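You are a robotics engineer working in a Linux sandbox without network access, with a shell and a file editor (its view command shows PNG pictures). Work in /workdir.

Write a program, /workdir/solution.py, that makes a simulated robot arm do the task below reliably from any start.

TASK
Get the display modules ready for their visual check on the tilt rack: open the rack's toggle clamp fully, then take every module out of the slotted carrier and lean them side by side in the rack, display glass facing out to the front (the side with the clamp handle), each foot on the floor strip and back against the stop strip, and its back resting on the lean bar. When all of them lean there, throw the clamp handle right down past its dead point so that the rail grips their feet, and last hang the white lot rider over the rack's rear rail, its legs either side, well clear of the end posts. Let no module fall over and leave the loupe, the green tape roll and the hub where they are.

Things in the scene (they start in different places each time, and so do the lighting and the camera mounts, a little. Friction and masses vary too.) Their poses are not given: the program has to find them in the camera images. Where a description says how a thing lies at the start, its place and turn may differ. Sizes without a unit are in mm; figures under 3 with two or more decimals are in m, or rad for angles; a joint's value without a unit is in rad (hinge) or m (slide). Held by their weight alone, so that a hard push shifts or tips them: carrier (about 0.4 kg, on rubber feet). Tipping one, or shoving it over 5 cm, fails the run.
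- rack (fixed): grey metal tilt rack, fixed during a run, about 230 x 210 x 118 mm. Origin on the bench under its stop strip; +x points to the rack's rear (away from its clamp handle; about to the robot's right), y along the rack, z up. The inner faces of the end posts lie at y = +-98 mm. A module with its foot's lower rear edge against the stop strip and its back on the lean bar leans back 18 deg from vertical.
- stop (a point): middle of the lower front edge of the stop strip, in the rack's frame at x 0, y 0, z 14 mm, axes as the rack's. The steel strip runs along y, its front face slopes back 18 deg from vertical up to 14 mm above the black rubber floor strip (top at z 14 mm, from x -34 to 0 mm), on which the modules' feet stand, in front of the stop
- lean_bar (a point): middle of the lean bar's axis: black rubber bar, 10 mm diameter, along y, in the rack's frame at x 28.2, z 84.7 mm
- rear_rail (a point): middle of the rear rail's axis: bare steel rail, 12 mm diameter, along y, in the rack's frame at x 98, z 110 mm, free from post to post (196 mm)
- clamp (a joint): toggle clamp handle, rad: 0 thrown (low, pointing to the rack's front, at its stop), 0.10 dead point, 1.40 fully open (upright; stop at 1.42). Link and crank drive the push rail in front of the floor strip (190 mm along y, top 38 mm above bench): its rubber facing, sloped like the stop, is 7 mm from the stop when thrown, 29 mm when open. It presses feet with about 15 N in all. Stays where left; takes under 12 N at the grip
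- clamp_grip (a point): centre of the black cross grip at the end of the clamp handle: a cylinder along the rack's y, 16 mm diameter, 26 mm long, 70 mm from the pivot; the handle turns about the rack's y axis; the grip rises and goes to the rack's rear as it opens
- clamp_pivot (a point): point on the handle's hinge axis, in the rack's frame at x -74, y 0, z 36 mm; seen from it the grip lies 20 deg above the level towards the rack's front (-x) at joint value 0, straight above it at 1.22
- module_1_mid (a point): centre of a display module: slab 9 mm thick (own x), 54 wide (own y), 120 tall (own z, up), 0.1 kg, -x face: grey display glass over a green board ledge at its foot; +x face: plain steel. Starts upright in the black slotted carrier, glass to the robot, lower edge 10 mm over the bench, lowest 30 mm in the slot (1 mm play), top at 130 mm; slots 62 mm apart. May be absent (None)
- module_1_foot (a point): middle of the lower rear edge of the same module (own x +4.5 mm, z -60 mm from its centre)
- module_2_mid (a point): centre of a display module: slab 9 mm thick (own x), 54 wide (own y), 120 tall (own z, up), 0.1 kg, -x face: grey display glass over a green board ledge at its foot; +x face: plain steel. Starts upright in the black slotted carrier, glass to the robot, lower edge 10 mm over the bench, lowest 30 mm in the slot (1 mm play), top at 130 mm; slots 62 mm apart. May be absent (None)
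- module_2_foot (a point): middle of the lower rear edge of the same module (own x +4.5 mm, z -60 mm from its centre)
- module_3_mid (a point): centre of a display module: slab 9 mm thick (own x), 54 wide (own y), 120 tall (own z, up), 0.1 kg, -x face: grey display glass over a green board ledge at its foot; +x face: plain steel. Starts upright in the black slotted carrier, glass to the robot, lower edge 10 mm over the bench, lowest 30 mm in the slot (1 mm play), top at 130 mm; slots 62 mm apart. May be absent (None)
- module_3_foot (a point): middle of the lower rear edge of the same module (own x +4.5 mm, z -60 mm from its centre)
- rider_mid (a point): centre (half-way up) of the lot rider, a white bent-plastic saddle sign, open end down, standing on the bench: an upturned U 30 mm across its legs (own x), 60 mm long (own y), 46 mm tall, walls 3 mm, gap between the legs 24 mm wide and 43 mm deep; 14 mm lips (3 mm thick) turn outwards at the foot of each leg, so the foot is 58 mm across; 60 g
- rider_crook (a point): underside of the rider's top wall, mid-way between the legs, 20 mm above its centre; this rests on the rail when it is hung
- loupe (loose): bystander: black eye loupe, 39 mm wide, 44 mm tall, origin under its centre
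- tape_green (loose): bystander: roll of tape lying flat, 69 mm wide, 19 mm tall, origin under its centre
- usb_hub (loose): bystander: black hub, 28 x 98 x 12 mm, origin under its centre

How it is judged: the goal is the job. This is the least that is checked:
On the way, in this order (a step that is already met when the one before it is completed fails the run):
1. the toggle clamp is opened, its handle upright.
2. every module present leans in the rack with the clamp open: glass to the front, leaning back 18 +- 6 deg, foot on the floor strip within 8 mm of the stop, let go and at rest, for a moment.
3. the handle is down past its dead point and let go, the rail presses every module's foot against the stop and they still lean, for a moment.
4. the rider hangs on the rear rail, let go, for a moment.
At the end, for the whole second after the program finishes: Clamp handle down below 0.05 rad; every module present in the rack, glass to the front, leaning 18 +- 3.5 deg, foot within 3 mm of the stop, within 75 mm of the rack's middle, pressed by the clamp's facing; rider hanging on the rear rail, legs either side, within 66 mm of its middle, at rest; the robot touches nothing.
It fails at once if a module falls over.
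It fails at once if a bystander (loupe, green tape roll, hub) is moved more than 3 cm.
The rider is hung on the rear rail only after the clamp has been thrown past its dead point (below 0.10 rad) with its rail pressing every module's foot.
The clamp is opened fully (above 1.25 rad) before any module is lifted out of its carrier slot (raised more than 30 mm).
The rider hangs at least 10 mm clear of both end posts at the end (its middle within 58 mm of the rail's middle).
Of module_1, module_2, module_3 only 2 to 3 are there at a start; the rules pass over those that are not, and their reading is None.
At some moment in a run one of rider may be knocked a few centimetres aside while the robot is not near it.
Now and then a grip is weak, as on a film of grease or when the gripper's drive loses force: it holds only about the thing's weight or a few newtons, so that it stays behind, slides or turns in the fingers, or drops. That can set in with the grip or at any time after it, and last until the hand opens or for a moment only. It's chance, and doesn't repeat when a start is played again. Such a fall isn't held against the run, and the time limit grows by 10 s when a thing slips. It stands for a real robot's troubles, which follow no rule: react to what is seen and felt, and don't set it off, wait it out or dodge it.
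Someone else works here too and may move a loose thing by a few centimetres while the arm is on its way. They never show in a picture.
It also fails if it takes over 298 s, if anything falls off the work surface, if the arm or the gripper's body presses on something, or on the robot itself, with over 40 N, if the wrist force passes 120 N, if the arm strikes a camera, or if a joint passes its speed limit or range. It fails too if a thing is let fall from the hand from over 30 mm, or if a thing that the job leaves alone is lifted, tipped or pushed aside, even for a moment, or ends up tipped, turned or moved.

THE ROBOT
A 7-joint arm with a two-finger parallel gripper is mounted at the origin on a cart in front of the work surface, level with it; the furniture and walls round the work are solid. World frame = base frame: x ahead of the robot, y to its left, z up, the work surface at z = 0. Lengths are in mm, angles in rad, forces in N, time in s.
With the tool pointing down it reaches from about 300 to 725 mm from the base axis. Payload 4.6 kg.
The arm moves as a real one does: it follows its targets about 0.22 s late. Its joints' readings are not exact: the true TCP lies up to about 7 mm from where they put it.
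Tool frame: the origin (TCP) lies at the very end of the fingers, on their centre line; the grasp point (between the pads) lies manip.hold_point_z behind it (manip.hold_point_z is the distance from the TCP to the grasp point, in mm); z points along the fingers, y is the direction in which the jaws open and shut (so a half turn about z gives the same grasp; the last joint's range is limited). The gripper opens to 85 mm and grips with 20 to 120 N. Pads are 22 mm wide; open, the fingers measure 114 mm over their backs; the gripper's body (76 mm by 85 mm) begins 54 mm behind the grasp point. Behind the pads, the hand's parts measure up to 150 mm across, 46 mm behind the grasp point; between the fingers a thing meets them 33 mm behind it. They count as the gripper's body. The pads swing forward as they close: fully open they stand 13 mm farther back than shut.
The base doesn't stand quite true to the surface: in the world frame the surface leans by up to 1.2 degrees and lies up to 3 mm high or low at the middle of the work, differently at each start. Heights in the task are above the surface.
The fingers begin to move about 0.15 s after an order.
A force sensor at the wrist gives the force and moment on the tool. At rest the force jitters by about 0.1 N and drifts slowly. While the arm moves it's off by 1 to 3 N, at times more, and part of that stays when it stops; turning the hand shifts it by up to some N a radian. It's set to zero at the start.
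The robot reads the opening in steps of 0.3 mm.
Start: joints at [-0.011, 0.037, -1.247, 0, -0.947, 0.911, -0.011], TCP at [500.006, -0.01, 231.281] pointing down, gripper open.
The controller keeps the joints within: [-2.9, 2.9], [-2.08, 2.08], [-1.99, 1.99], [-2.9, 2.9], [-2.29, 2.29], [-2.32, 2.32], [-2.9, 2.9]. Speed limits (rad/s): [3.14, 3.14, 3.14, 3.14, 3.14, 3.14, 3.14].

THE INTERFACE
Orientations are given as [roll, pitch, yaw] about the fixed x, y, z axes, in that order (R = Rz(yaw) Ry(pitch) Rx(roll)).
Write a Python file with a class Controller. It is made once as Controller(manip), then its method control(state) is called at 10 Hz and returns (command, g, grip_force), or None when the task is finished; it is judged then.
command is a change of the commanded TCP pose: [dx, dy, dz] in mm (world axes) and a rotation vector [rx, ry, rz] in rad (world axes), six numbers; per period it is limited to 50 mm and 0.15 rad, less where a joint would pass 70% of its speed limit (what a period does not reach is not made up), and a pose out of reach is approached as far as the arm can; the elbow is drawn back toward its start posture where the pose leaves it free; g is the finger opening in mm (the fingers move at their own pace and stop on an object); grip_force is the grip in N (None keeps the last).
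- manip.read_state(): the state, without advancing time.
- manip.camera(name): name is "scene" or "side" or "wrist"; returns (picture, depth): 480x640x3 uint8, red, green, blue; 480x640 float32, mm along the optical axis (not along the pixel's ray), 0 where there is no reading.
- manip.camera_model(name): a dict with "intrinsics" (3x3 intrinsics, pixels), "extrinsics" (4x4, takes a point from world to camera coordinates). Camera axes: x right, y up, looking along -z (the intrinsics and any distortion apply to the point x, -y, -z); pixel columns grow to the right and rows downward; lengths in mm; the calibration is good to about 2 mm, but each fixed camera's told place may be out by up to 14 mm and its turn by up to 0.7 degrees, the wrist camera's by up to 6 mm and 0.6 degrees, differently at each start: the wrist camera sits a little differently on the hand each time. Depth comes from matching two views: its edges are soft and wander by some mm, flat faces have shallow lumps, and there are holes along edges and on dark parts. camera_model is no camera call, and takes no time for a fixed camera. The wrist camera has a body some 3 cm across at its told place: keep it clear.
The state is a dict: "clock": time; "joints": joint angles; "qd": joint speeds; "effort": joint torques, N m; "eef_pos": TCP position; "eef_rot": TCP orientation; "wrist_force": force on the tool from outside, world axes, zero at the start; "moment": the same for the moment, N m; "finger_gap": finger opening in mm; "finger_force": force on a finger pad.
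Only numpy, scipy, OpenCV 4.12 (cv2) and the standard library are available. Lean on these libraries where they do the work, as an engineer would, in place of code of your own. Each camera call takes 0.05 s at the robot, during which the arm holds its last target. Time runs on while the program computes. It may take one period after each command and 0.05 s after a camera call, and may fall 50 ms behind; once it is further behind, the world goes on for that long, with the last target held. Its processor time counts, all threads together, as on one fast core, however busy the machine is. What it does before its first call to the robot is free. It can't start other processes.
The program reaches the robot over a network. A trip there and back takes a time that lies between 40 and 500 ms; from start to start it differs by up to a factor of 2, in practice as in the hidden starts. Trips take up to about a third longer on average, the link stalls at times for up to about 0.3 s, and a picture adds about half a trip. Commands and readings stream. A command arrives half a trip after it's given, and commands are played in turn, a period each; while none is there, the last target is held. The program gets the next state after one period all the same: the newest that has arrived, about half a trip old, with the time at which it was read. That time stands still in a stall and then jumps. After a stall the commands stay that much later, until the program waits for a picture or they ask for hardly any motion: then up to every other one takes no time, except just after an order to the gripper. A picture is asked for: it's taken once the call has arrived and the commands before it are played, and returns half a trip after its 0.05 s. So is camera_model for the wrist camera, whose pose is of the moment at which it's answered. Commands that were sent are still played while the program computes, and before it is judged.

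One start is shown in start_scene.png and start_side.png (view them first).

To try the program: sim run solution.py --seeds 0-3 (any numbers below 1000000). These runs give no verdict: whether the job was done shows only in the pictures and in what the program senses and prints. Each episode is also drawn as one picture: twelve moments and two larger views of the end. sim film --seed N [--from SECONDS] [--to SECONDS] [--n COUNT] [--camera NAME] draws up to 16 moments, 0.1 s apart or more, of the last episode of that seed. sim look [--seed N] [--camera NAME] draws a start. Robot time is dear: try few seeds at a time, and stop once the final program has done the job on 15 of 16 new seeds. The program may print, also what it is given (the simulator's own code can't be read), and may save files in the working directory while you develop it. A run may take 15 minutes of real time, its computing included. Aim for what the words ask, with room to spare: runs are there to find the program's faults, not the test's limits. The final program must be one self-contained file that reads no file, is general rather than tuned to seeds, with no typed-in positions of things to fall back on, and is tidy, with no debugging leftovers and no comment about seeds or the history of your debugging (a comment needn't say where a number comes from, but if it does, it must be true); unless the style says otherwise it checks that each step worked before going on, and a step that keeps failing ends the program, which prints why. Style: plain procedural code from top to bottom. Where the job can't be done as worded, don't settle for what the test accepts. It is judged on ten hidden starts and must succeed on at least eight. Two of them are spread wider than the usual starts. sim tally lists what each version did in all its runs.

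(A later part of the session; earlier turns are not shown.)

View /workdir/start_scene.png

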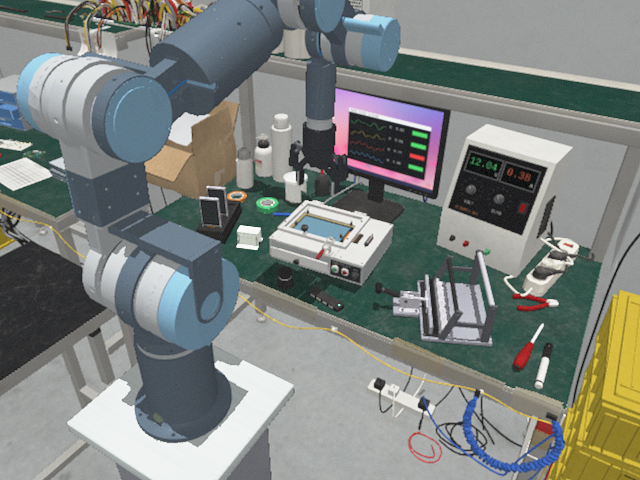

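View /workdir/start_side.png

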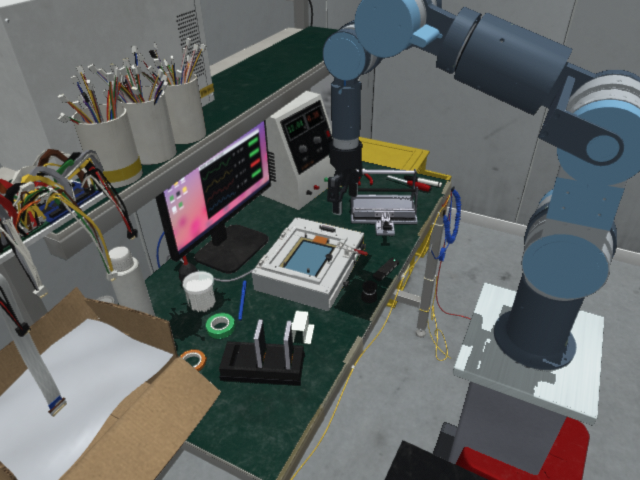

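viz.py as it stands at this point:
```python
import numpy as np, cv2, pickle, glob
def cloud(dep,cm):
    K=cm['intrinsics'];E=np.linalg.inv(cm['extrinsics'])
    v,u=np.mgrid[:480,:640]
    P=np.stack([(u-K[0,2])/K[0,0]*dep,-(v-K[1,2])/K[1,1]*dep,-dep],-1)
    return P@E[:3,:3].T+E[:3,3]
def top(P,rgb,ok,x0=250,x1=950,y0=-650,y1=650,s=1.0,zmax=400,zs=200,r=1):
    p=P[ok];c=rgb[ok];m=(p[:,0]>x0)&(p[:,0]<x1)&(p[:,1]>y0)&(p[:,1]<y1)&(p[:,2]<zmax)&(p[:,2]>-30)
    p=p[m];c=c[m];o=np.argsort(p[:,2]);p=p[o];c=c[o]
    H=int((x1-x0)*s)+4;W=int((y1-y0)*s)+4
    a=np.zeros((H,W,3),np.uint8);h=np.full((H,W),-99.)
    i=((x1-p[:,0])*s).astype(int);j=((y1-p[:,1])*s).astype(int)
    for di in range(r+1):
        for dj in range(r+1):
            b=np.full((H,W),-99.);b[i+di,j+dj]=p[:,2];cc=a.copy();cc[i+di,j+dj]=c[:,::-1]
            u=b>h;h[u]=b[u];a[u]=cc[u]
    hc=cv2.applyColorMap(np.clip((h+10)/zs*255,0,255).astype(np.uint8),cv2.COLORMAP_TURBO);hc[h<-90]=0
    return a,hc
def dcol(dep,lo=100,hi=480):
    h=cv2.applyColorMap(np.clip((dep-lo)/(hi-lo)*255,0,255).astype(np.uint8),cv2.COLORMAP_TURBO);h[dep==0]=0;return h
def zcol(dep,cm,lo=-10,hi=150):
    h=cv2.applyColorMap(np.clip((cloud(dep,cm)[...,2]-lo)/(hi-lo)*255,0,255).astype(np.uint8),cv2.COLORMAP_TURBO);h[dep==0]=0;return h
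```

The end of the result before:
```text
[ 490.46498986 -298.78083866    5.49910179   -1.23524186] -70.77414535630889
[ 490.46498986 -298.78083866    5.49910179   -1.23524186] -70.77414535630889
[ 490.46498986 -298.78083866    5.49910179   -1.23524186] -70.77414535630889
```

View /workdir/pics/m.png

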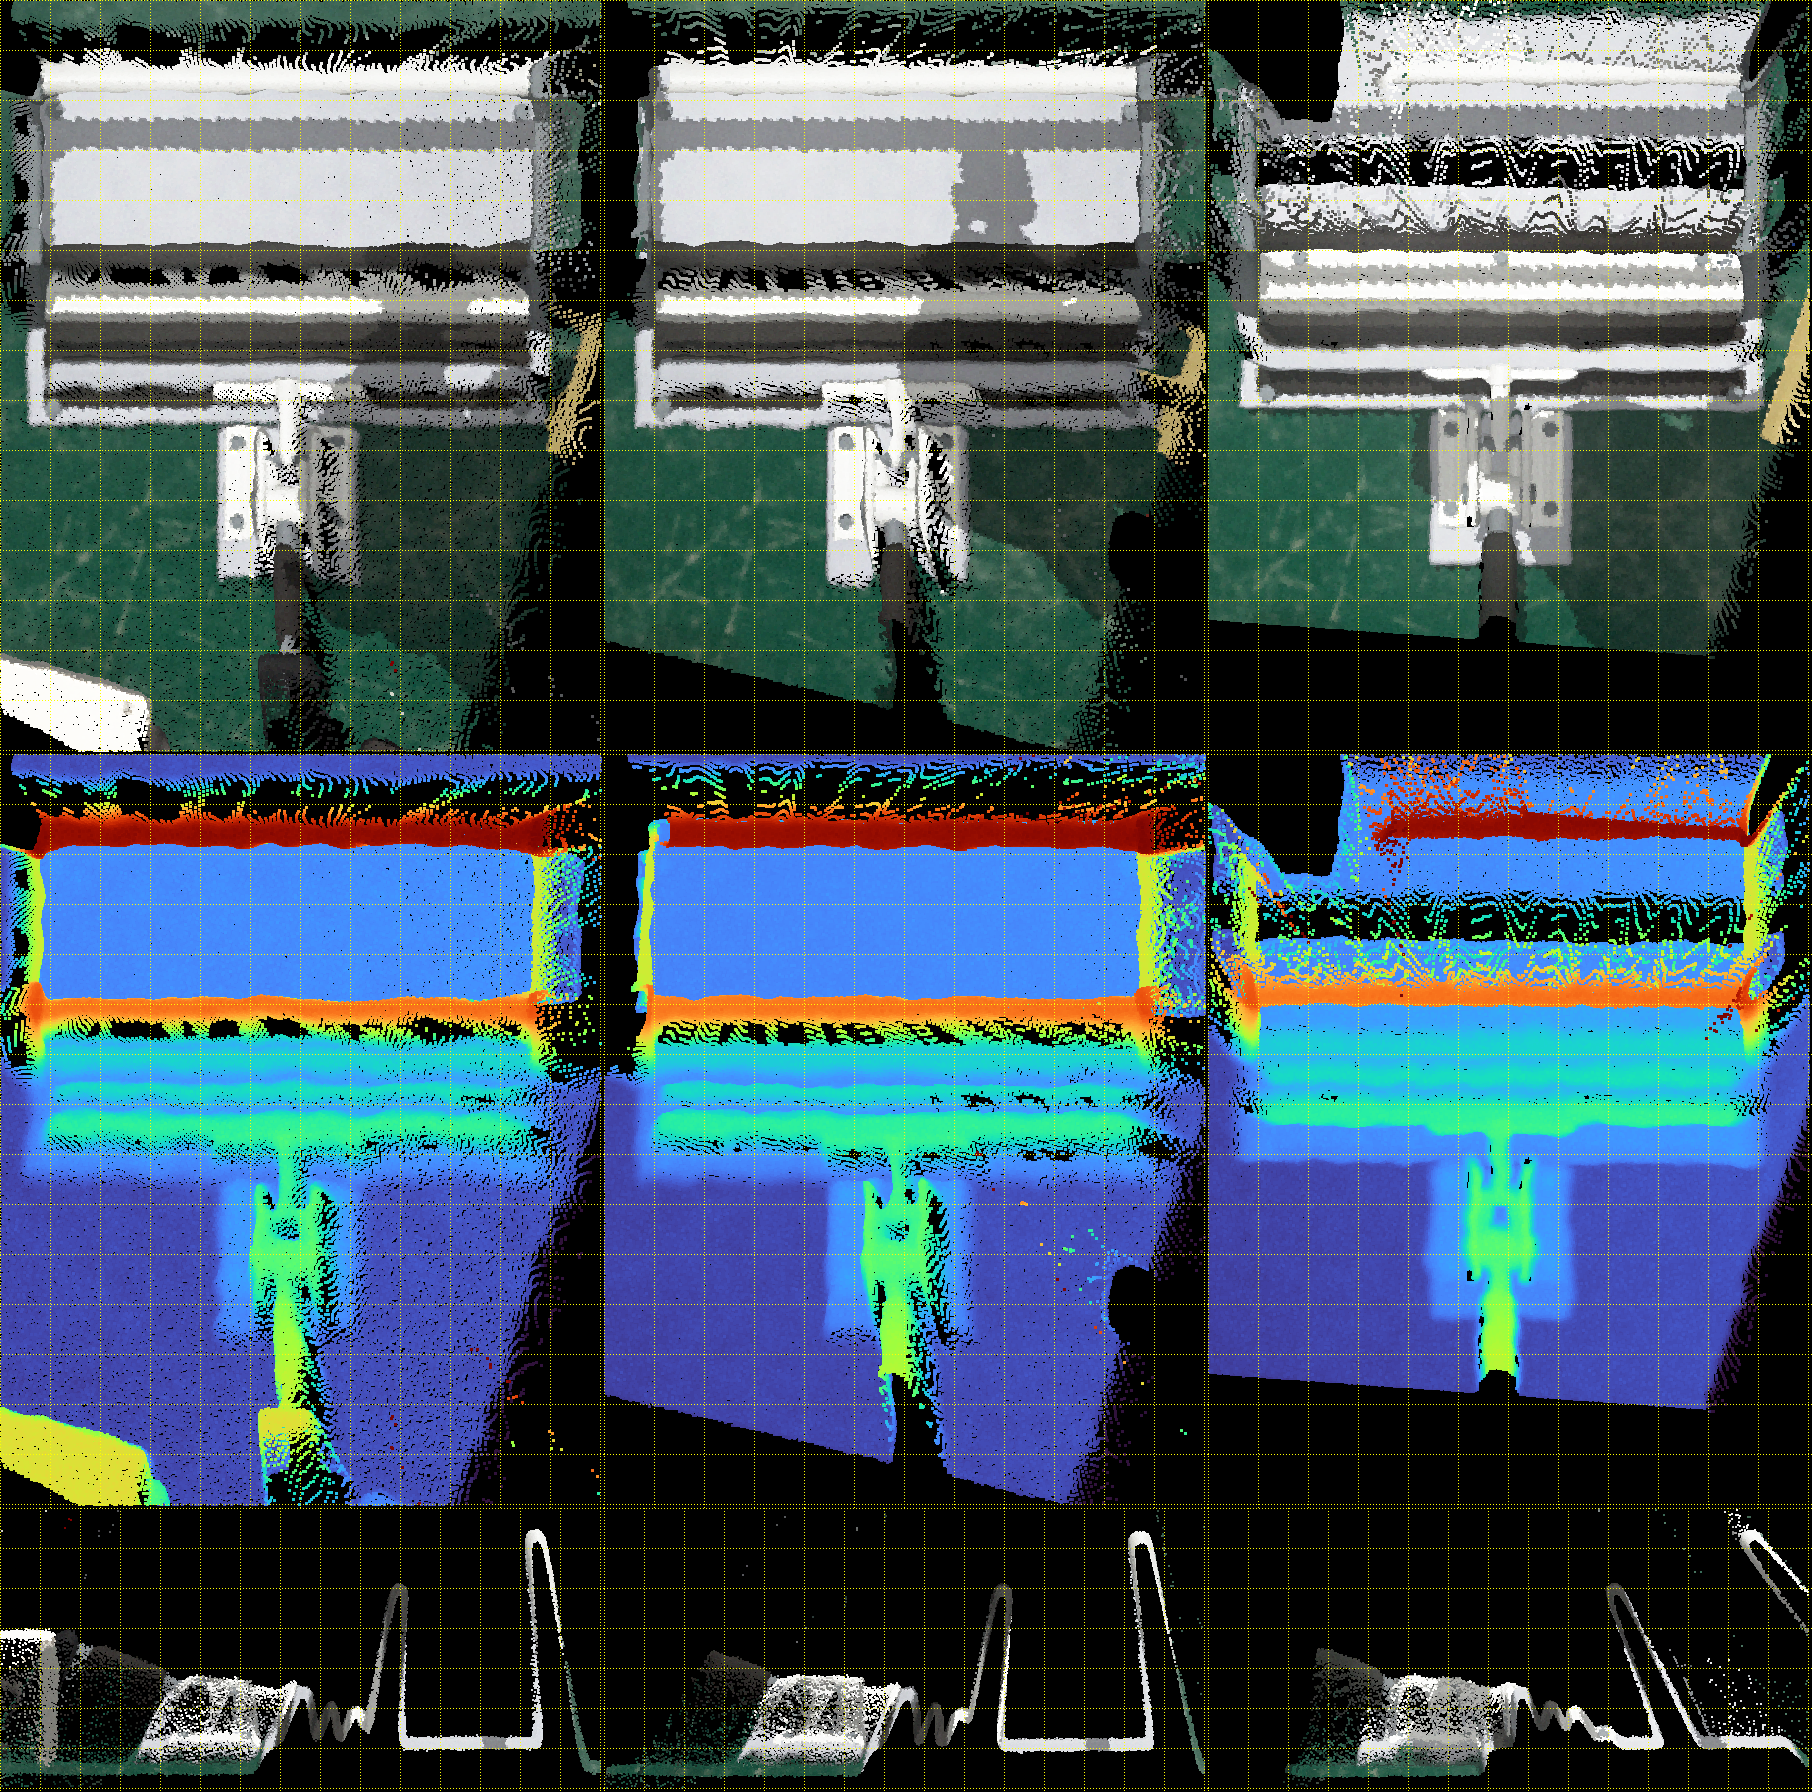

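```bash
cd /workdir; cat > solution.py <<'E'
"""Lean the display modules in the tilt rack, clamp them and hang the lot rider.

Poses are 4x4 matrices, lengths mm, angles rad, forces N. Every function that
takes robot time is a generator that yields one command per control period.
"""
from collections import deque
from types import SimpleNamespace

import cv2
import numpy as np
from scipy import ndimage
from scipy.optimize import least_squares
from scipy.spatial.transform import Rotation

PERIOD = 0.1
TRIES = 4

# Rack, in its own frame.
FLOOR_Z = 14.0
LEAN = np.radians(18)
BAR_X, BAR_Z, BAR_RADIUS = 28.2, 84.7, 5.0
RAIL_X, RAIL_Z, RAIL_RADIUS = 98.0, 110.0, 6.0
POST_Y = 98.0
PIVOT = np.array([-74.0, 0.0, 36.0])
HANDLE_LENGTH, HANDLE_RISE = 70.0, np.radians(20)
GRIP_RADIUS, GRIP_LENGTH = 8.0, 26.0
CLAMP_THROWN, CLAMP_OPEN = 0.0, 1.42
PLACE_PITCH = 62.5

# Things that are carried, in their own frames.
MODULE = np.array([9.0, 54.0, 120.0])
MODULE_TOP = 130.0
RIDER = np.array([30.0, 60.0, 46.0])
RIDER_CROOK = 20.0

# Hand and arm.
PAD_HALF_WIDTH = 11.0
WRIST_BACK, WRIST_RADIUS, WRIST_OVERHANG = 364.0, 45.0, 140.0
MODULE_DEPTH, MODULE_GAP = 30.0, 32.0
RIDER_GAP, HANDLE_GAP = 44.0, 44.0
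CARRY_FORCE, HANDLE_FORCE = 50.0, 30.0
TRAVEL_Z = 250.0


class Failed(Exception):
    """A step could not be done; the text says why."""


# ---------------------------------------------------------------- geometry

def shift(x=0.0, y=0.0, z=0.0):
    pose = np.eye(4)
    pose[:3, 3] = x, y, z
    return pose


def turn(axes, angles):
    pose = np.eye(4)
    pose[:3, :3] = Rotation.from_euler(axes, angles).as_matrix()
    return pose


def apply(pose, points):
    return np.asarray(points, float) @ pose[:3, :3].T + pose[:3, 3]


def into(pose, points):
    """Express points in the frame of a pose."""
    return (np.asarray(points, float) - pose[:3, 3]) @ pose[:3, :3]


def inverse(pose):
    return np.linalg.inv(pose)


def rotation_between(start, end):
    return Rotation.from_matrix(end[:3, :3] @ start[:3, :3].T).as_rotvec()


def wrap(angle):
    return (angle + np.pi) % (2 * np.pi) - np.pi


def azimuth(pose):
    return np.arctan2(pose[1, 3], pose[0, 3])


def wrist_twist(pose):
    """Heading of the tool relative to the arm: about the last joint's angle."""
    return wrap(np.arctan2(pose[1, 0], pose[0, 0]) - azimuth(pose))


def at_height(pose, z):
    return shift(z=z - pose[2, 3]) @ pose


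DOWN = turn("x", np.pi)                 # fingers down, camera towards +x
ACROSS = turn("z", np.pi / 2) @ DOWN    # fingers down, jaws along x, camera towards +y


# ------------------------------------------------------------------ motion

def tool_pose(r):
    return shift(*r.state["eef_pos"]) @ turn("xyz", r.state["eef_rot"])


def step_to(r, pose):
    command = np.r_[pose[:3, 3] - r.target[:3, 3], rotation_between(r.target, pose)]
    r.target = pose
    yield command


def wait(r, seconds):
    end = r.state["clock"] + seconds
    while r.state["clock"] < end - PERIOD / 2:
        yield np.zeros(6)


def settle(r):
    """Wait for the arm to stand still; tell whether it stands at its target."""
    patience = r.state["clock"] + 1.5
    while True:
        yield np.zeros(6)
        now = tool_pose(r)
        there = (np.linalg.norm(now[:3, 3] - r.target[:3, 3]) < 1.5
                 and np.linalg.norm(rotation_between(now, r.target)) < 0.006)
        still = np.abs(r.state["qd"]).max() < 0.012
        late = r.state["clock"] - patience
        if still and (there or late > 0) or late > 2:
            return there


def glide(r, goal, speed=400.0):
    """Send a smooth straight move that turns the way the last joint allows."""
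    start = r.target
    spin = wrist_twist(goal) + azimuth(goal) - wrist_twist(start) - azimuth(start)
    tilt = rotation_between(turn("z", spin) @ start, goal)
    travel = goal[:3, 3] - start[:3, 3]
    length = np.linalg.norm(travel)
    seconds = max(1.5 * length / speed, np.sqrt(length / 150), abs(spin) * 1.2,
                  np.linalg.norm(tilt) * 4, PERIOD)
    for t in np.linspace(0, 1, int(np.ceil(seconds / PERIOD)) + 1)[1:]:
        s = t * t * (3 - 2 * t)
        pose = turn("z", s * spin) @ start
        pose[:3, :3] = Rotation.from_rotvec(s * tilt).as_matrix() @ pose[:3, :3]
        pose[:3, 3] = start[:3, 3] + s * travel
        yield from step_to(r, pose)


def move(r, goal, speed=400.0):
    """Go to a pose and stop there, making up for whatever the controller cut off."""
    for _ in range(3):
        yield from glide(r, goal, speed)
        if (yield from settle(r)):
            return
        r.target, speed = tool_pose(r), 40.0
    raise Failed(f"the arm cannot reach {goal[:3, 3].round()}")


def travel(r, goal):
    """Go to a pose by way of the height that is clear of everything on the bench."""
    if np.linalg.norm(goal[:2, 3] - r.target[:2, 3]) > 100:
        if r.target[2, 3] < TRAVEL_Z - 60:
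            yield from glide(r, at_height(r.target, TRAVEL_Z - 50))
        if goal[2, 3] < TRAVEL_Z - 60:
            yield from glide(r, at_height(goal, TRAVEL_Z - 50))
    yield from move(r, goal)


def set_fingers(r, gap, force=None):
    """Order an opening and wait until the fingers have stopped; return their gap."""
    r.gap, r.force = gap, force or r.force
    yield from wait(r, 0.5)
    for _ in range(20):
        before = r.state["finger_gap"]
        yield from wait(r, 0.2)
        if abs(r.state["finger_gap"] - before) < 0.4:
            break
    return r.state["finger_gap"]


def resting_force(r):
    return np.mean(r.forces, axis=0)


def feel(r, direction, distance, speed=6.0, limit=3.5):
    """Creep along a direction; stop where something resists and tell whether it did."""
    start, zero = r.target, resting_force(r)
    origin = r.state["eef_pos"].copy()
    sent = 0.0
    for _ in range(int(distance / speed / PERIOD) + 30):
        done = (r.state["eef_pos"] - origin) @ direction
        if (zero - r.state["wrist_force"]) @ direction > limit:
            yield from step_to(r, shift(*direction * (done - 0.5)) @ start)
            yield from wait(r, 0.7)
            return True
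        if done > distance - 0.4:
            break
        sent = min(sent + speed * PERIOD, distance, done + 0.5 * speed + 0.5)
        yield from step_to(r, shift(*direction * sent) @ start)
    return False


def descend(r, goal, speed=60.0, limit=12.0):
    """Move straight to a pose among things; back out and return False on a bump."""
    start, zero = r.target, resting_force(r)
    for motion in (glide(r, goal, speed), settle(r)):
        for command in motion:
            yield command
            if np.linalg.norm(r.state["wrist_force"] - zero) > limit:
                yield from move(r, start)
                return False
    return True


# ----------------------------------------------------------------- cameras

def unproject(depth, intrinsics):
    rows, columns = np.indices(depth.shape, np.float32)
    return np.dstack([(columns - intrinsics[0, 2]) / intrinsics[0, 0] * depth,
                      (intrinsics[1, 2] - rows) / intrinsics[1, 1] * depth, -depth])


def steepness(depth):
    """Depth change round each pixel over its depth: large on the smear at an edge."""
    spread = cv2.morphologyEx(depth, cv2.MORPH_GRADIENT, np.ones((3, 3), np.uint8))
    return np.where(depth > 0, spread / np.maximum(depth, 1), 1)


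def look(r):
    """Take a wrist picture with the arm at rest: world points, colours and flatness."""
    picture, depth = r.manip.camera("wrist")
    r.state = r.manip.read_state()
    tool = tool_pose(r)
    steep = steepness(depth)
    keep = steep < 0.03
    points = apply(tool @ r.mount, unproject(depth, r.intrinsics)[keep])
    return SimpleNamespace(points=points, colours=picture[keep].astype(float),
                           flat=steep[keep] < 0.012, tool=tool)


def calibrate_mount(r):
    """Correct the wrist camera's told place from where it sees the shut fingertips."""
    yield from set_fingers(r, 0)
    model = r.manip.camera_model("wrist")
    r.intrinsics = model["intrinsics"]
    r.mount = inverse(tool_pose(r)) @ inverse(model["extrinsics"])
    errors = []
    for _ in range(3):
        view = look(r)
        yield np.zeros(6)
        p = into(view.tool, view.points)
        p = p[(np.abs(p[:, 0] - PAD_HALF_WIDTH) < 14) & (np.abs(p[:, 1]) < 30)
              & (np.abs(p[:, 2] + 15) < 30)]
        if len(p) < 300:
            continue
        tip = np.percentile(p[:, 2], 99)
        pads = p[(p[:, 2] < tip - 8) & (p[:, 2] > tip - 28)]
        middle = np.percentile(pads[:, 1], [2, 98]).mean()
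        side = np.median(pads[np.abs(pads[:, 1] - middle) < 5, 0])
        errors.append([side - PAD_HALF_WIDTH, middle, tip + 3])
    if not errors:
        raise Failed("the wrist camera does not see the fingertips")
    r.mount = shift(*-np.median(errors, axis=0)) @ r.mount


def find_shelf(r):
    """The x of the nearest furniture at the height of the wrist, by the fixed cameras."""
    edges = []
    for name in ("scene", "side"):
        _, depth = r.manip.camera(name)
        model = r.manip.camera_model(name)
        p = apply(inverse(model["extrinsics"]),
                  unproject(depth, model["intrinsics"])[steepness(depth) < 0.03])
        p = p[(p[:, 0] > r.target[0, 3] + 120) & (np.abs(p[:, 1]) < 500)
              & (np.abs(p[:, 2] - 500) < 120)]
        if len(p) > 200:
            edges.append(np.percentile(p[:, 0], 5))
    return np.mean(edges) if edges else np.inf


# -------------------------------------------------------------- perception

def thin(points, count=1500):
    return points[::len(points) // count + 1]


def find_bench(view):
    """A frame whose xy plane is the green bench mat in this view."""
    red, green, _ = view.colours.T
    p = thin(view.points[view.flat & (green > 1.3 * red) & (np.abs(view.points[:, 2]) < 25)])
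    if len(p) < 200:
        raise Failed("the bench is not in sight")
    terms = np.c_[p[:, :2], np.ones(len(p))]
    a, b, c = least_squares(lambda k: terms @ k - p[:, 2], [0, 0, np.median(p[:, 2])],
                            loss="cauchy", x_scale=[0.002, 0.002, 1]).x
    return shift(z=c) @ turn("xy", [np.arctan(b), -np.arctan(a)])


def patches(points, low, high, cell=2.5):
    """Connected patches of points between two heights, each with its rectangle."""
    p = points[(points[:, 2] > low) & (points[:, 2] < high)]
    if not len(p):
        return []
    index = tuple(((p[:, :2] - p[:, :2].min(axis=0)) / cell).astype(int).T)
    grid = np.zeros((index[0].max() + 1, index[1].max() + 1), bool)
    grid[index] = True
    labels = ndimage.label(grid, np.ones((3, 3)))[0][index]
    found = []
    for label in np.flatnonzero(np.bincount(labels) > 60):
        members = p[labels == label]
        (x, y), (width, length), degrees = cv2.minAreaRect(members[:, :2].astype(np.float32))
        if width > length:
            width, length, degrees = length, width, degrees + 90
        found.append(SimpleNamespace(
            pose=shift(x, y) @ turn("z", np.radians(degrees)), width=width, length=length,
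            height=np.median(members[:, 2]), points=members))
    return found


def refine(pose, distance, points, free):
    """Adjust some of a pose's own axes (x y z, turns a b c) so that points lie on a shape."""
    axes = ["xyzabc".index(axis) for axis in free]

    def adjusted(values):
        change = np.zeros(6)
        change[axes] = values
        return pose @ shift(*change[:3]) @ turn("xyz", change[3:] / 50)

    points = thin(points)
    values = np.zeros(len(axes))
    for scale in (3.0, 0.8):
        values = least_squares(
            lambda v: np.r_[distance(into(adjusted(v), points)), 0.05 * v], values,
            loss="cauchy", f_scale=scale, max_nfev=25, xtol=1e-3, ftol=1e-4).x
    return adjusted(values)


def box_distance(points, size):
    excess = np.abs(points) - size / 2
    return np.linalg.norm(np.maximum(excess, 0), axis=1) + np.minimum(excess.max(axis=1), 0)


def rod_distance(points, x, z, radius):
    """Distance to a rod along y."""
    return np.hypot(points[:, 0] - x, points[:, 2] - z) - radius


def rail_distance(points):
    return rod_distance(points, RAIL_X, RAIL_Z, RAIL_RADIUS)


def find_rack(view):
    """The rack's rough pose: a rail with the lean bar beside it. None if not in view."""
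    bench = find_bench(view)
    p = into(bench, view.points[view.flat])
    for rail in patches(p, RAIL_Z - 4, RAIL_Z + 12, cell=4):
        if rail.length < 150 or rail.length > 235 or rail.width > 30:
            continue
        for heading in (0, np.pi):
            rack = rail.pose @ turn("z", heading) @ shift(-RAIL_X)
            q = into(rack, p)
            bar = q[(rod_distance(q, BAR_X, BAR_Z, BAR_RADIUS) < 6) & (np.abs(q[:, 1]) < POST_Y)]
            if len(np.unique(bar[:, 1] // 10)) > 12:
                return bench @ rack
    return None


def fit_rack(view, rack):
    """Sharpen the rack's pose by its rear rail and, where both show, its side frames."""
    p = view.points[view.flat]
    q = into(rack, p)
    rail = (rail_distance(q) < 8) & (np.abs(q[:, 1]) < POST_Y - 12)
    if rail.sum() < 200:
        raise Failed("the rack's rear rail is not where it was seen")
    rack = refine(rack, rail_distance, p[rail], "xzc" if np.ptp(q[rail, 1]) > 120 else "xz")
    q = into(rack, p)
    y = q[(np.abs(q[:, 0] - 65) < 20) & (np.abs(q[:, 2] - 65) < 12), 1]
    sides = [y[np.abs(y - side) < 25] for side in (-POST_Y, POST_Y)]
    if min(map(len, sides)) > 40:
        rack = rack @ shift(y=(np.median(sides[0]) + np.median(sides[1])) / 2)
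    return rack


def levelled(pose, bench):
    """The same pose with its z axis square to the bench."""
    tilt = Rotation.from_rotvec(np.cross(pose[:3, 2], bench[:3, 2])).as_matrix()
    result = pose.copy()
    result[:3, :3] = tilt @ pose[:3, :3]
    return result


def find_grip(view, rack):
    """Centre of the clamp's cross grip in the rack's frame."""
    p = into(rack, view.points[view.flat])
    arm = p - PIVOT
    radius = np.hypot(arm[:, 0], arm[:, 2])
    angle = np.arctan2(arm[:, 2], -arm[:, 0]) - HANDLE_RISE
    near = ((np.abs(radius - HANDLE_LENGTH) < 14) & (np.abs(arm[:, 1]) < 22)
            & (angle > -0.15) & (angle < CLAMP_OPEN + 0.2))
    if near.sum() < 60:
        raise Failed("the clamp's grip is not in sight")
    p = p[near & (np.abs(angle - np.median(angle[near])) < 0.25)]
    guess = shift(*grip_at(np.median(angle[near]))) @ shift(z=-2)
    centre = refine(guess, lambda q: rod_distance(q, 0, 0, GRIP_RADIUS), p, "xz")[:3, 3]
    on_grip = np.abs(rod_distance(p, centre[0], centre[2], GRIP_RADIUS)) < 2.5
    centre[1] = np.percentile(p[on_grip, 1], [3, 97]).mean()
    return centre


def grip_at(angle, length=HANDLE_LENGTH):
    return PIVOT + length * np.array([-np.cos(angle + HANDLE_RISE), 0, np.sin(angle + HANDLE_RISE)])


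def clamp_angle(grip):
    return np.arctan2(grip[2] - PIVOT[2], PIVOT[0] - grip[0]) - HANDLE_RISE


def find_standing_modules(view):
    """Poses of the modules upright in the carrier, glass (own -x) towards the robot."""
    bench = find_bench(view)
    modules = []
    for top in patches(into(bench, view.points[view.flat]), MODULE_TOP - 7, MODULE_TOP + 8):
        if abs(top.length - MODULE[1]) > 12 or top.width > 18:
            continue
        q = into(top.pose, top.points)
        slope, offset = np.polyfit(q[:, 1], q[:, 0], 1)
        middle = np.percentile(q[:, 1], [2, 98]).mean()
        module = (bench @ top.pose @ shift(offset, middle, MODULE_TOP - MODULE[2] / 2)
                  @ turn("z", -np.arctan(slope)))
        modules.append(module if module[:2, 0] @ module[:2, 3] > 0 else module @ turn("z", np.pi))
    return modules


def find_standing_riders(view):
    """Poses of white things of the rider's size that stand on the bench."""
    bench = find_bench(view)
    pale = view.colours.min(axis=1) > np.maximum(0.65 * view.colours.max(axis=1), 60)
    p = into(bench, view.points[view.flat & pale])
    return [bench @ top.pose @ shift(z=RIDER[2] / 2)
            for top in patches(p, RIDER[2] - 5, RIDER[2] + 6)
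            if abs(top.length - RIDER[1]) < 10 and abs(top.width - RIDER[0]) < 8]


def nearest(poses, pose, within):
    distances = [np.linalg.norm(other[:3, 3] - pose[:3, 3]) for other in poses]
    return poses[np.argmin(distances)] if poses and min(distances) < within else None


def find_in_hand(view, held, size):
    """Pose of the thing between the pads in the tool's frame, starting from a guess."""
    p = into(view.tool, view.points)
    beside_fingers = (p[:, 0] > PAD_HALF_WIDTH + 4) | (p[:, 2] > 4)
    p = p[beside_fingers & (np.abs(p[:, 1]) < size[0] / 2 - 1.5)]
    p = p[box_distance(into(held, p), size) < 30]
    if len(p) < 100:
        return None
    outline = size * [10, 1, 1]
    held = refine(held, lambda q: box_distance(q, outline), p, "yza")
    return held if np.sum(np.abs(box_distance(into(held, p), outline)) < 2) > 100 else None


def leaning(y, gap=0.0, lift=0.0, lean=LEAN):
    """Pose in the rack of a module with its foot a gap from the stop, lifted off the floor."""
    return (shift(-gap, y, FLOOR_Z + lift) @ turn("y", lean)
            @ shift(-MODULE[0] / 2, 0, MODULE[2] / 2))


def stance(module):
    """Foot point and lean of a module whose pose is given in the rack's frame."""
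    foot = apply(module, [MODULE[0] / 2, 0, -MODULE[2] / 2])
    return foot, np.arctan2(module[0, 2], module[2, 2])


def find_leaning_module(view, rack, y):
    """Pose in the rack of the module that leans near y, or None."""
    p = into(rack, view.points)
    guess = leaning(y)
    q = into(guess, p)
    p = p[(np.abs(q[:, 0]) < 16) & (np.abs(q[:, 1]) < PLACE_PITCH / 2) & (p[:, 2] > 50)
          & (q[:, 2] < 85) & (rod_distance(p, BAR_X, BAR_Z, BAR_RADIUS) > 3)]
    top = p[p[:, 2] > 115]
    if len(top) < 200:
        return None
    guess = shift(y=np.percentile(top[:, 1], [2, 98]).mean() - y) @ guess
    p = p[np.abs(into(guess, p)[:, 1]) < MODULE[1] / 2 - 5]
    return refine(guess, lambda q: box_distance(q, MODULE), p, "xzbc")


# ------------------------------------------------------- choosing a grasp

def shelf_clearance(r, tool):
    """Room between the shelf and the wrist housing, which juts out to the arm's right."""
    wrist = tool @ shift(z=-WRIST_BACK)
    heading = azimuth(wrist)
    return r.shelf - (wrist[0, 3] + WRIST_RADIUS * np.cos(heading)
                      + max(WRIST_OVERHANG * np.sin(heading), -WRIST_RADIUS * np.sin(heading)))


def hand_clearance(tool, gap, obstacles):
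    """Room between the open hand and obstacle points."""
    p = into(tool, obstacles)
    back = -p[:, 2]
    half_x = np.interp(back, [10, 40, 65, 73], [11, 14, 20, 38])
    half_y = np.interp(back, [8, 14, 36, 65], [gap / 2 + 8, gap / 2 + 14, gap / 2 + 18, 75])
    room = np.max([np.abs(p[:, 0]) - half_x, np.abs(p[:, 1]) - half_y, -back], axis=0)
    return np.sort(room)[10] if len(room) > 10 else np.inf


def grasp_pose(thing, size, depth, tilt=0.0):
    """Jaws across a thing's own x, the tips a depth below its top, tilted about the jaw axis."""
    return thing @ shift(z=size[2] / 2 - depth) @ ACROSS @ turn("y", tilt)


def viewpoint(r, grasp, height):
    """A pose above a grasp that shows the thing clear of the fingers and keeps off the shelf."""
    tool = shift(z=height) @ grasp @ shift(-25)
    lack = max(20 - shelf_clearance(r, tool), 0)
    return turn_about(tool, "y", -min(lack / 300, 0.4))


def turn_about(tool, axis, angle):
    """Turn a pose about a world axis through its own origin."""
    result = turn(axis, angle) @ tool
    result[:3, 3] = tool[:3, 3]
    return result


def choose_module_grasp(r, module):
    grasps = [grasp_pose(module, MODULE, MODULE_DEPTH - 11 * np.sin(tilt), -tilt)
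              for tilt in np.radians([0, 6, 12, 18])]
    return next((g for g in grasps if shelf_clearance(r, g) > 15), grasps[-1])


def choose_rider_grasp(r, rider, obstacles):
    """The deepest, most upright grasp that leaves room; the rider is turned to match it."""
    options = []
    for pose in (rider, rider @ turn("z", np.pi)):
        for depth in (28, 22, 16):
            for tilt in np.radians([0, 10, -10, 20, -20]):
                tool = grasp_pose(pose, RIDER, depth, tilt)
                cost = (max(8 - hand_clearance(tool, RIDER_GAP, obstacles), 0)
                        + max(20 - shelf_clearance(r, tool), 0) / 2
                        + (28 - depth) / 6 + 5 * abs(tilt) + 3 * max(-tilt, 0)
                        + np.linalg.norm(rotation_between(r.target, tool))
                        + 100 * (abs(wrist_twist(tool)) > 2.6))
                options.append((cost, pose, tool))
    return min(options, key=lambda option: option[0])[1:]


# ------------------------------------------------------------------- steps

def survey(r):
    """Sweep the reachable bench with the wrist camera for the rack, modules and rider."""
    r.gap = 85
    r.rack, modules, riders = None, [], []
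    for y in (330, 20, -290):
        yield from move(r, shift(490, y, 340) @ turn("y", np.radians(-8)) @ DOWN)
        view = look(r)
        if r.rack is None:
            r.rack = find_rack(view)
        modules += [m for m in find_standing_modules(view) if nearest(modules, m, 25) is None]
        riders += find_standing_riders(view)
    if r.rack is None:
        raise Failed("the rack was not found")
    if not 2 <= len(modules) <= 3:
        raise Failed(f"found {len(modules)} modules in place of 2 or 3")
    return sorted(modules, key=lambda m: np.linalg.norm(m[:2, 3])), riders


def look_at_rack(r):
    """Picture the whole rack from above and bring its pose up to date."""
    r.gap = 85
    yield from travel(r, r.rack @ shift(10, 10, TRAVEL_Z) @ ACROSS)
    view = look(r)
    r.rack = fit_rack(view, levelled(r.rack, find_bench(view)))
    return view


def swing_handle(r, grip, end):
    """Carry the held grip along its arc until it meets the stop at the joint value end."""
    start, zero = r.target, resting_force(r)
    angle, length = clamp_angle(grip), np.hypot(*(grip - PIVOT)[::2])
    sense = np.sign(end - angle)
    origin = grip_at(angle, length)
    give = np.zeros(3)
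    while (end - angle) * sense > -0.08:
        force = (r.state["wrist_force"] - zero) @ r.rack[:3, :3]
        tangent = sense * np.array([np.sin(angle + HANDLE_RISE), 0, np.cos(angle + HANDLE_RISE)])
        near_end = (end - angle) * sense < 0.12
        if -force @ tangent > (20 if near_end else 40) or np.linalg.norm(force) > 70:
            break
        give += 0.008 * (force - (force @ tangent) * tangent)
        angle += sense * (0.01 if near_end else 0.04)
        offset = r.rack[:3, :3] @ (grip_at(angle, length) - origin + give)
        yield from step_to(r, shift(*offset) @ start)
    yield from wait(r, 0.2)


def work_clamp(r, view, end, tolerance):
    """Swing the handle to one of its stops and see that it is there."""
    grip = find_grip(view, r.rack)
    for attempt in range(TRIES + 1):
        r.gap = HANDLE_GAP + 20
        yield from move(r, r.rack @ shift(grip[0] - 25, 0, max(grip[2] + 60, 165)) @ DOWN)
        grip = find_grip(look(r), r.rack)
        if abs(clamp_angle(grip) - end) < tolerance:
            return
        if attempt == TRIES:
            break
        r.gap = HANDLE_GAP
        grasp = r.rack @ shift(*grip) @ shift(z=-15) @ DOWN
        yield from move(r, shift(z=35) @ grasp)
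        if (yield from descend(r, grasp)):
            if abs((yield from set_fingers(r, 0, HANDLE_FORCE)) - GRIP_LENGTH) < 5:
                yield from swing_handle(r, grip, end)
                grip = grip_at(end)
            yield from set_fingers(r, HANDLE_GAP)
        yield from glide(r, shift(z=45) @ r.target)
    raise Failed(f"the clamp handle stays at {clamp_angle(grip):.2f} rad, not {end:.2f}")


def check_hold(r, held, size):
    """Where the carried thing now sits in the hand, or None if it is gone."""
    if r.state["finger_gap"] < size[0] / 2:
        return None, None
    view = look(r)
    return find_in_hand(view, held, size), view


def take_module(r, module):
    """Draw a module out of the carrier; return its pose in the hand."""
    for _ in range(TRIES):
        r.gap = MODULE_GAP + 10
        yield from travel(r, viewpoint(r, choose_module_grasp(r, module), 85))
        module = nearest(find_standing_modules(look(r)), module, 30)
        if module is None:
            raise Failed("a module is no longer in its slot")
        grasp = choose_module_grasp(r, module)
        r.gap = MODULE_GAP
        up = module[:3, 2]
        yield from move(r, shift(*45 * up) @ grasp)
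        if not (yield from descend(r, grasp)):
            continue
        gap = yield from set_fingers(r, 0, CARRY_FORCE)
        expected = inverse(grasp) @ module
        if abs(gap - MODULE[0]) < 3:
            yield from move(r, shift(*18 * up) @ grasp, 60)
            held, _ = check_hold(r, expected, MODULE)
            if held is not None and np.linalg.norm(held[:3, 3] - expected[:3, 3]) < 6:
                yield from glide(r, shift(*(TRAVEL_Z - grasp[2, 3]) * up) @ grasp, 150)
                return held
            yield from descend(r, grasp)
        yield from set_fingers(r, MODULE_GAP)
        yield from glide(r, shift(*45 * up) @ grasp)
    raise Failed("a module keeps slipping out of the fingers in the carrier")


def lean_module(r, held, y):
    """Stand the held module's foot against the stop at y and let it go on the lean bar."""
    def tool_for(gap, lift, degrees):
        return r.rack @ leaning(y, gap, lift, np.radians(degrees)) @ inverse(held)

    yield from glide(r, tool_for(14, TRAVEL_Z - 105, 0), 300)
    yield from move(r, tool_for(14, 85, 0))
    held, view = check_hold(r, held, MODULE)
    if held is None:
        raise Failed("a module was lost on the way to the rack")
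    r.rack = fit_rack(view, r.rack)
    yield from move(r, tool_for(4, 35, 8), 100)
    if not (yield from descend(r, tool_for(5, 5, 17), 40)):
        raise Failed("a module bumped into something in the rack")
    yield from feel(r, -r.rack[:3, 2], 10)
    yield from feel(r, r.rack[:3, 0], 9, limit=2.5)
    check_hold(r, held, MODULE)
    yield from set_fingers(r, 24)
    yield from glide(r, r.target @ shift(z=-38), 100)


def check_modules(view, rack, places, slack):
    for y in places:
        module = find_leaning_module(view, rack, y)
        if module is None:
            raise Failed(f"no module leans in the rack at y = {y:.0f}")
        foot, lean = stance(module)
        print(foot.round(1), np.degrees(lean).round(1))


def take_rider(r, rider):
    for _ in range(TRIES):
        r.gap = 85
        rider, grasp = choose_rider_grasp(r, rider, np.zeros((0, 3)))
        yield from travel(r, viewpoint(r, grasp, 150))
        view = look(r)
        rider = nearest(find_standing_riders(view), rider, 120)
        if rider is None:
            raise Failed("the rider is gone")
        q = into(rider, view.points)
        around = (box_distance(q, RIDER) > 8) & (q[:, 2] > -15) & (q[:, 2] < 80)
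        rider, grasp = choose_rider_grasp(r, rider, thin(view.points[around & view.flat], 8000))
        r.gap = RIDER_GAP
        yield from move(r, shift(z=50) @ grasp)
        if not (yield from descend(r, grasp)):
            continue
        gap = yield from set_fingers(r, 0, CARRY_FORCE)
        expected = inverse(grasp) @ rider
        if abs(gap - RIDER[0]) < 3:
            yield from move(r, shift(z=18) @ grasp, 60)
            held, _ = check_hold(r, expected, RIDER)
            if held is not None and np.linalg.norm(held[:3, 3] - expected[:3, 3]) < 6:
                yield from glide(r, at_height(grasp, 180), 150)
                return expected
            yield from descend(r, grasp)
        yield from set_fingers(r, RIDER_GAP)
        yield from glide(r, shift(z=50) @ grasp)
    raise Failed("the rider keeps slipping out of the fingers")


def hang_rider(r, held):
    def tool_for(lift):
        return r.rack @ shift(RAIL_X, 0, RAIL_Z + RAIL_RADIUS - RIDER_CROOK + lift) @ inverse(held)

    yield from glide(r, tool_for(100), 300)
    yield from move(r, tool_for(60))
    seen, view = check_hold(r, held, RIDER)
    if seen is None:
        raise Failed("the rider was lost on the way")
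    r.rack = fit_rack(view, r.rack)
    yield from move(r, tool_for(55))
    if not (yield from descend(r, tool_for(5), 40)):
        raise Failed("the rider bumped into the rail")
    yield from feel(r, -r.rack[:3, 2], 11)
    yield from set_fingers(r, RIDER_GAP)
    yield from glide(r, shift(z=50) @ r.target, 100)


def job(r):
    r.shelf = find_shelf(r)
    yield from calibrate_mount(r)
    modules, riders = yield from survey(r)
    view = yield from look_at_rack(r)
    yield from work_clamp(r, view, CLAMP_OPEN, 0.1)

    places = PLACE_PITCH * ((len(modules) - 1) / 2 - np.arange(len(modules)))
    for count, module in enumerate(modules):
        held = yield from take_module(r, module)
        yield from lean_module(r, held, places[count])
        view = yield from look_at_rack(r)
        check_modules(view, r.rack, places[:count + 1], 6)

    yield from work_clamp(r, view, CLAMP_THROWN, 0.06)
    held = yield from take_rider(r, riders[0])
    yield from hang_rider(r, held)
    view = yield from look_at_rack(r)
    check_modules(view, r.rack, places, 3)


class Controller:
    def __init__(self, manip):
        self.robot = SimpleNamespace(manip=manip, state=None, target=None, gap=85.0,
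                                     force=CARRY_FORCE, forces=deque(maxlen=2))
        self.steps = job(self.robot)

    def control(self, state):
        r = self.robot
        r.state = state
        r.forces.append(state["wrist_force"])
        if r.target is None:
            r.target = tool_pose(r)
        try:
            return next(self.steps), r.gap, r.force
        except StopIteration:
            print("Job done.")
        except Failed as reason:
            print(f"Stopped: {reason}.")
        return None
E
cat > tail.py <<'E'

# ---- debug wrapper
import pickle as _pk, time as _tm, inspect as _in, traceback as _tb
_LOG=[];_SH=[];_R=[None]
def _fmt(v):
    if isinstance(v,np.ndarray):
        if v.shape==(4,4): return f"[{v[:3,3].round(1)} {Rotation.from_matrix(v[:3,:3]).as_euler('xyz',degrees=True).round(1)}]"
        return str(v.round(1)) if v.size<7 else '<arr>'
    if isinstance(v,(list,tuple)): return '('+', '.join(map(_fmt,v))+')'
    if isinstance(v,SimpleNamespace): return '<ns>'
    if isinstance(v,float): return f'{v:.2f}'
    return str(v)
_TXT=[]
def _say(s): _TXT.append(f"{_R[0].state['clock']:6.1f} {s}")
def _wrap(n):
    f=globals()[n]
    if _in.isgeneratorfunction(f):
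        def g(*a,**k):
            t=_R[0].state['clock'];v=yield from f(*a,**k);_say(f"{n} [{_R[0].state['clock']-t:.1f}s] -> {_fmt(v)}");return v
    else:
        def g(*a,**k):
            v=f(*a,**k);_say(f"{n} -> {_fmt(v)}");return v
    globals()[n]=g
for _n in list(globals()):
    if (_n.startswith(('find_','take_','choose_','check_','recover_','put_','pick_')) and _n!='find_bench') or _n in 'fit_rack stance clamp_angle feel descend set_fingers swing_handle work_clamp lean_module hang_rider survey calibrate_mount'.split(): _wrap(_n)
class _M:
    def __init__(s,m): s.m=m
    def __getattr__(s,n): return getattr(s.m,n)
    def camera(s,n):
        v=s.m.camera(n);r=_R[0];st=s.m.read_state()
        _SH.append((n,v[0],v[1],st,getattr(r,'mount',None),getattr(r,'intrinsics',None),getattr(r,'rack',None),[f.f_code.co_name for f,_ in _tb.walk_stack(None)][:4]));_TXT.append(f"{st['clock']:6.1f} shot {len(_SH)-1} {n}");return v
_C=Controller
class Controller(_C):
    def __init__(s,m):
        _C.__init__(s,_M(m));_R[0]=s.robot;s.id=_tm.strftime('%H%M%S')+str(_tm.time_ns())[-7:-4];print('id',s.id)
    def control(s,st):
        try: v=_C.control(s,st)
        except Exception: print(_tb.format_exc());v=None
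        g=s.steps;names=[]
        while g is not None and hasattr(g,'gi_code'): names.append(g.gi_code.co_name);g=g.gi_yieldfrom
        _LOG.append((st,s.robot.target,s.robot.gap,[n for n in names if n!='g']))
        if len(_LOG)%20==0 or v is None: open(f'data/{s.id}.txt','w').write('\n'.join(_TXT)+'\n')
        if v is None: _pk.dump((_SH,_LOG),open(f'data/{s.id}.pkl','wb'))
        return v
E
cat > go.sh <<'E'
cat solution.py tail.py > dbg.py; sim run dbg.py --seeds $1
E
cat > off.py <<'E'
from viz import *
import solution as s
from types import SimpleNamespace as NS
np.set_printoptions(suppress=True,linewidth=150)
exec(open('tail.py').read().split('_TXT=[]')[0].replace('# ----','from solution import *\n#'))
S,L=pickle.load(open(sorted(glob.glob('data/p1*'))[0],'rb'))
S={x[0]:x for x in S}
def R(n):
    _,rgb,dep,cm,st=S[n]
    r=NS(manip=NS(camera=lambda n:(rgb,dep),read_state=lambda:st,camera_model=lambda n:cm),state=st,intrinsics=cm['intrinsics'],force=1)
    r.mount=s.inverse(s.tool_pose(r))@s.inverse(cm['extrinsics']);return r
def sf(*a): yield 0
s.set_fingers=sf
for n in('g0','tilt'):
    r=R(n);m=r.mount;list(s.calibrate_mount(r));print((r.mount-m)[:3,3]);M=r.mount
import time
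for n in 'abcdefg':
    t=time.time();r=R(n);r.mount=M;v=s.look(r);k=s.find_rack(v)
    print(n,_fmt(k),_fmt(s.find_standing_modules(v)),_fmt(s.find_standing_riders(v)),time.time()-t)
    if n=='b':K=k
    if n in 'bcd':
        k=s.fit_rack(v,K);print('   ',_fmt(k))
        if n=='b': g=s.find_grip(v,k);print(g,s.clamp_angle(g))
r=NS(manip=NS(camera=lambda n:S[n][1:3],camera_model=lambda n:S[n][3]),target=s.shift(500));print(s.find_shelf(r))
E
python3 off.py
```

```text
[2.10402019 2.31788226 6.05419273]
[2.05243515 2.25769233 5.84539131]
a None () () 0.19974660873413086
b [[ 495.5 -299.1    0.2] [ -0.6  -0.2 -70.5]] () () 0.15334105491638184
    [[ 497.3 -299.7   -0.3] [ -0.6  -0.2 -71. ]]
[-138.55540741    0.85940561   59.47223378] -0.0003285011609303057
c [[ 491.1 -302.3   -0.5] [ -0.7  -0.2 -71.4]] () () 0.13067150115966797
    [[ 496.8 -300.    -1.1] [ -0.6  -0.2 -70.9]]
d None () ([[ 473.2 -232.9   22.1] [-0.5  0.9 21.6]]) 0.1540851593017578
    [[ 497.1 -300.7    0.1] [ -0.6  -0.2 -71.2]]
e None ([[428.9 369.6  70.5] [ 0.5  0.1 23.3]], [[485.4 391.8  70.3] [ 0.5  0.2 22. ]], [[541.2 415.4  70.1] [ 0.5  0.2 21.3]]) ([[624.4 312.4  21.9] [ -0.4  -0.3 179.2]]) 0.13425087928771973
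f None ([[484.7 392.2  69.5] [ 0.5  0.2 22.6]], [[542.8 410.1  69.2] [ 0.5  0.2 21.8]]) ([[626.8 311.6  21. ] [ -0.3  -0.4 177.6]]) 0.12298178672790527
g None () ([[625.9 310.6  21.1] [  0.   -0.4 176.6]]) 0.1692028045654297
733.784324300102
```

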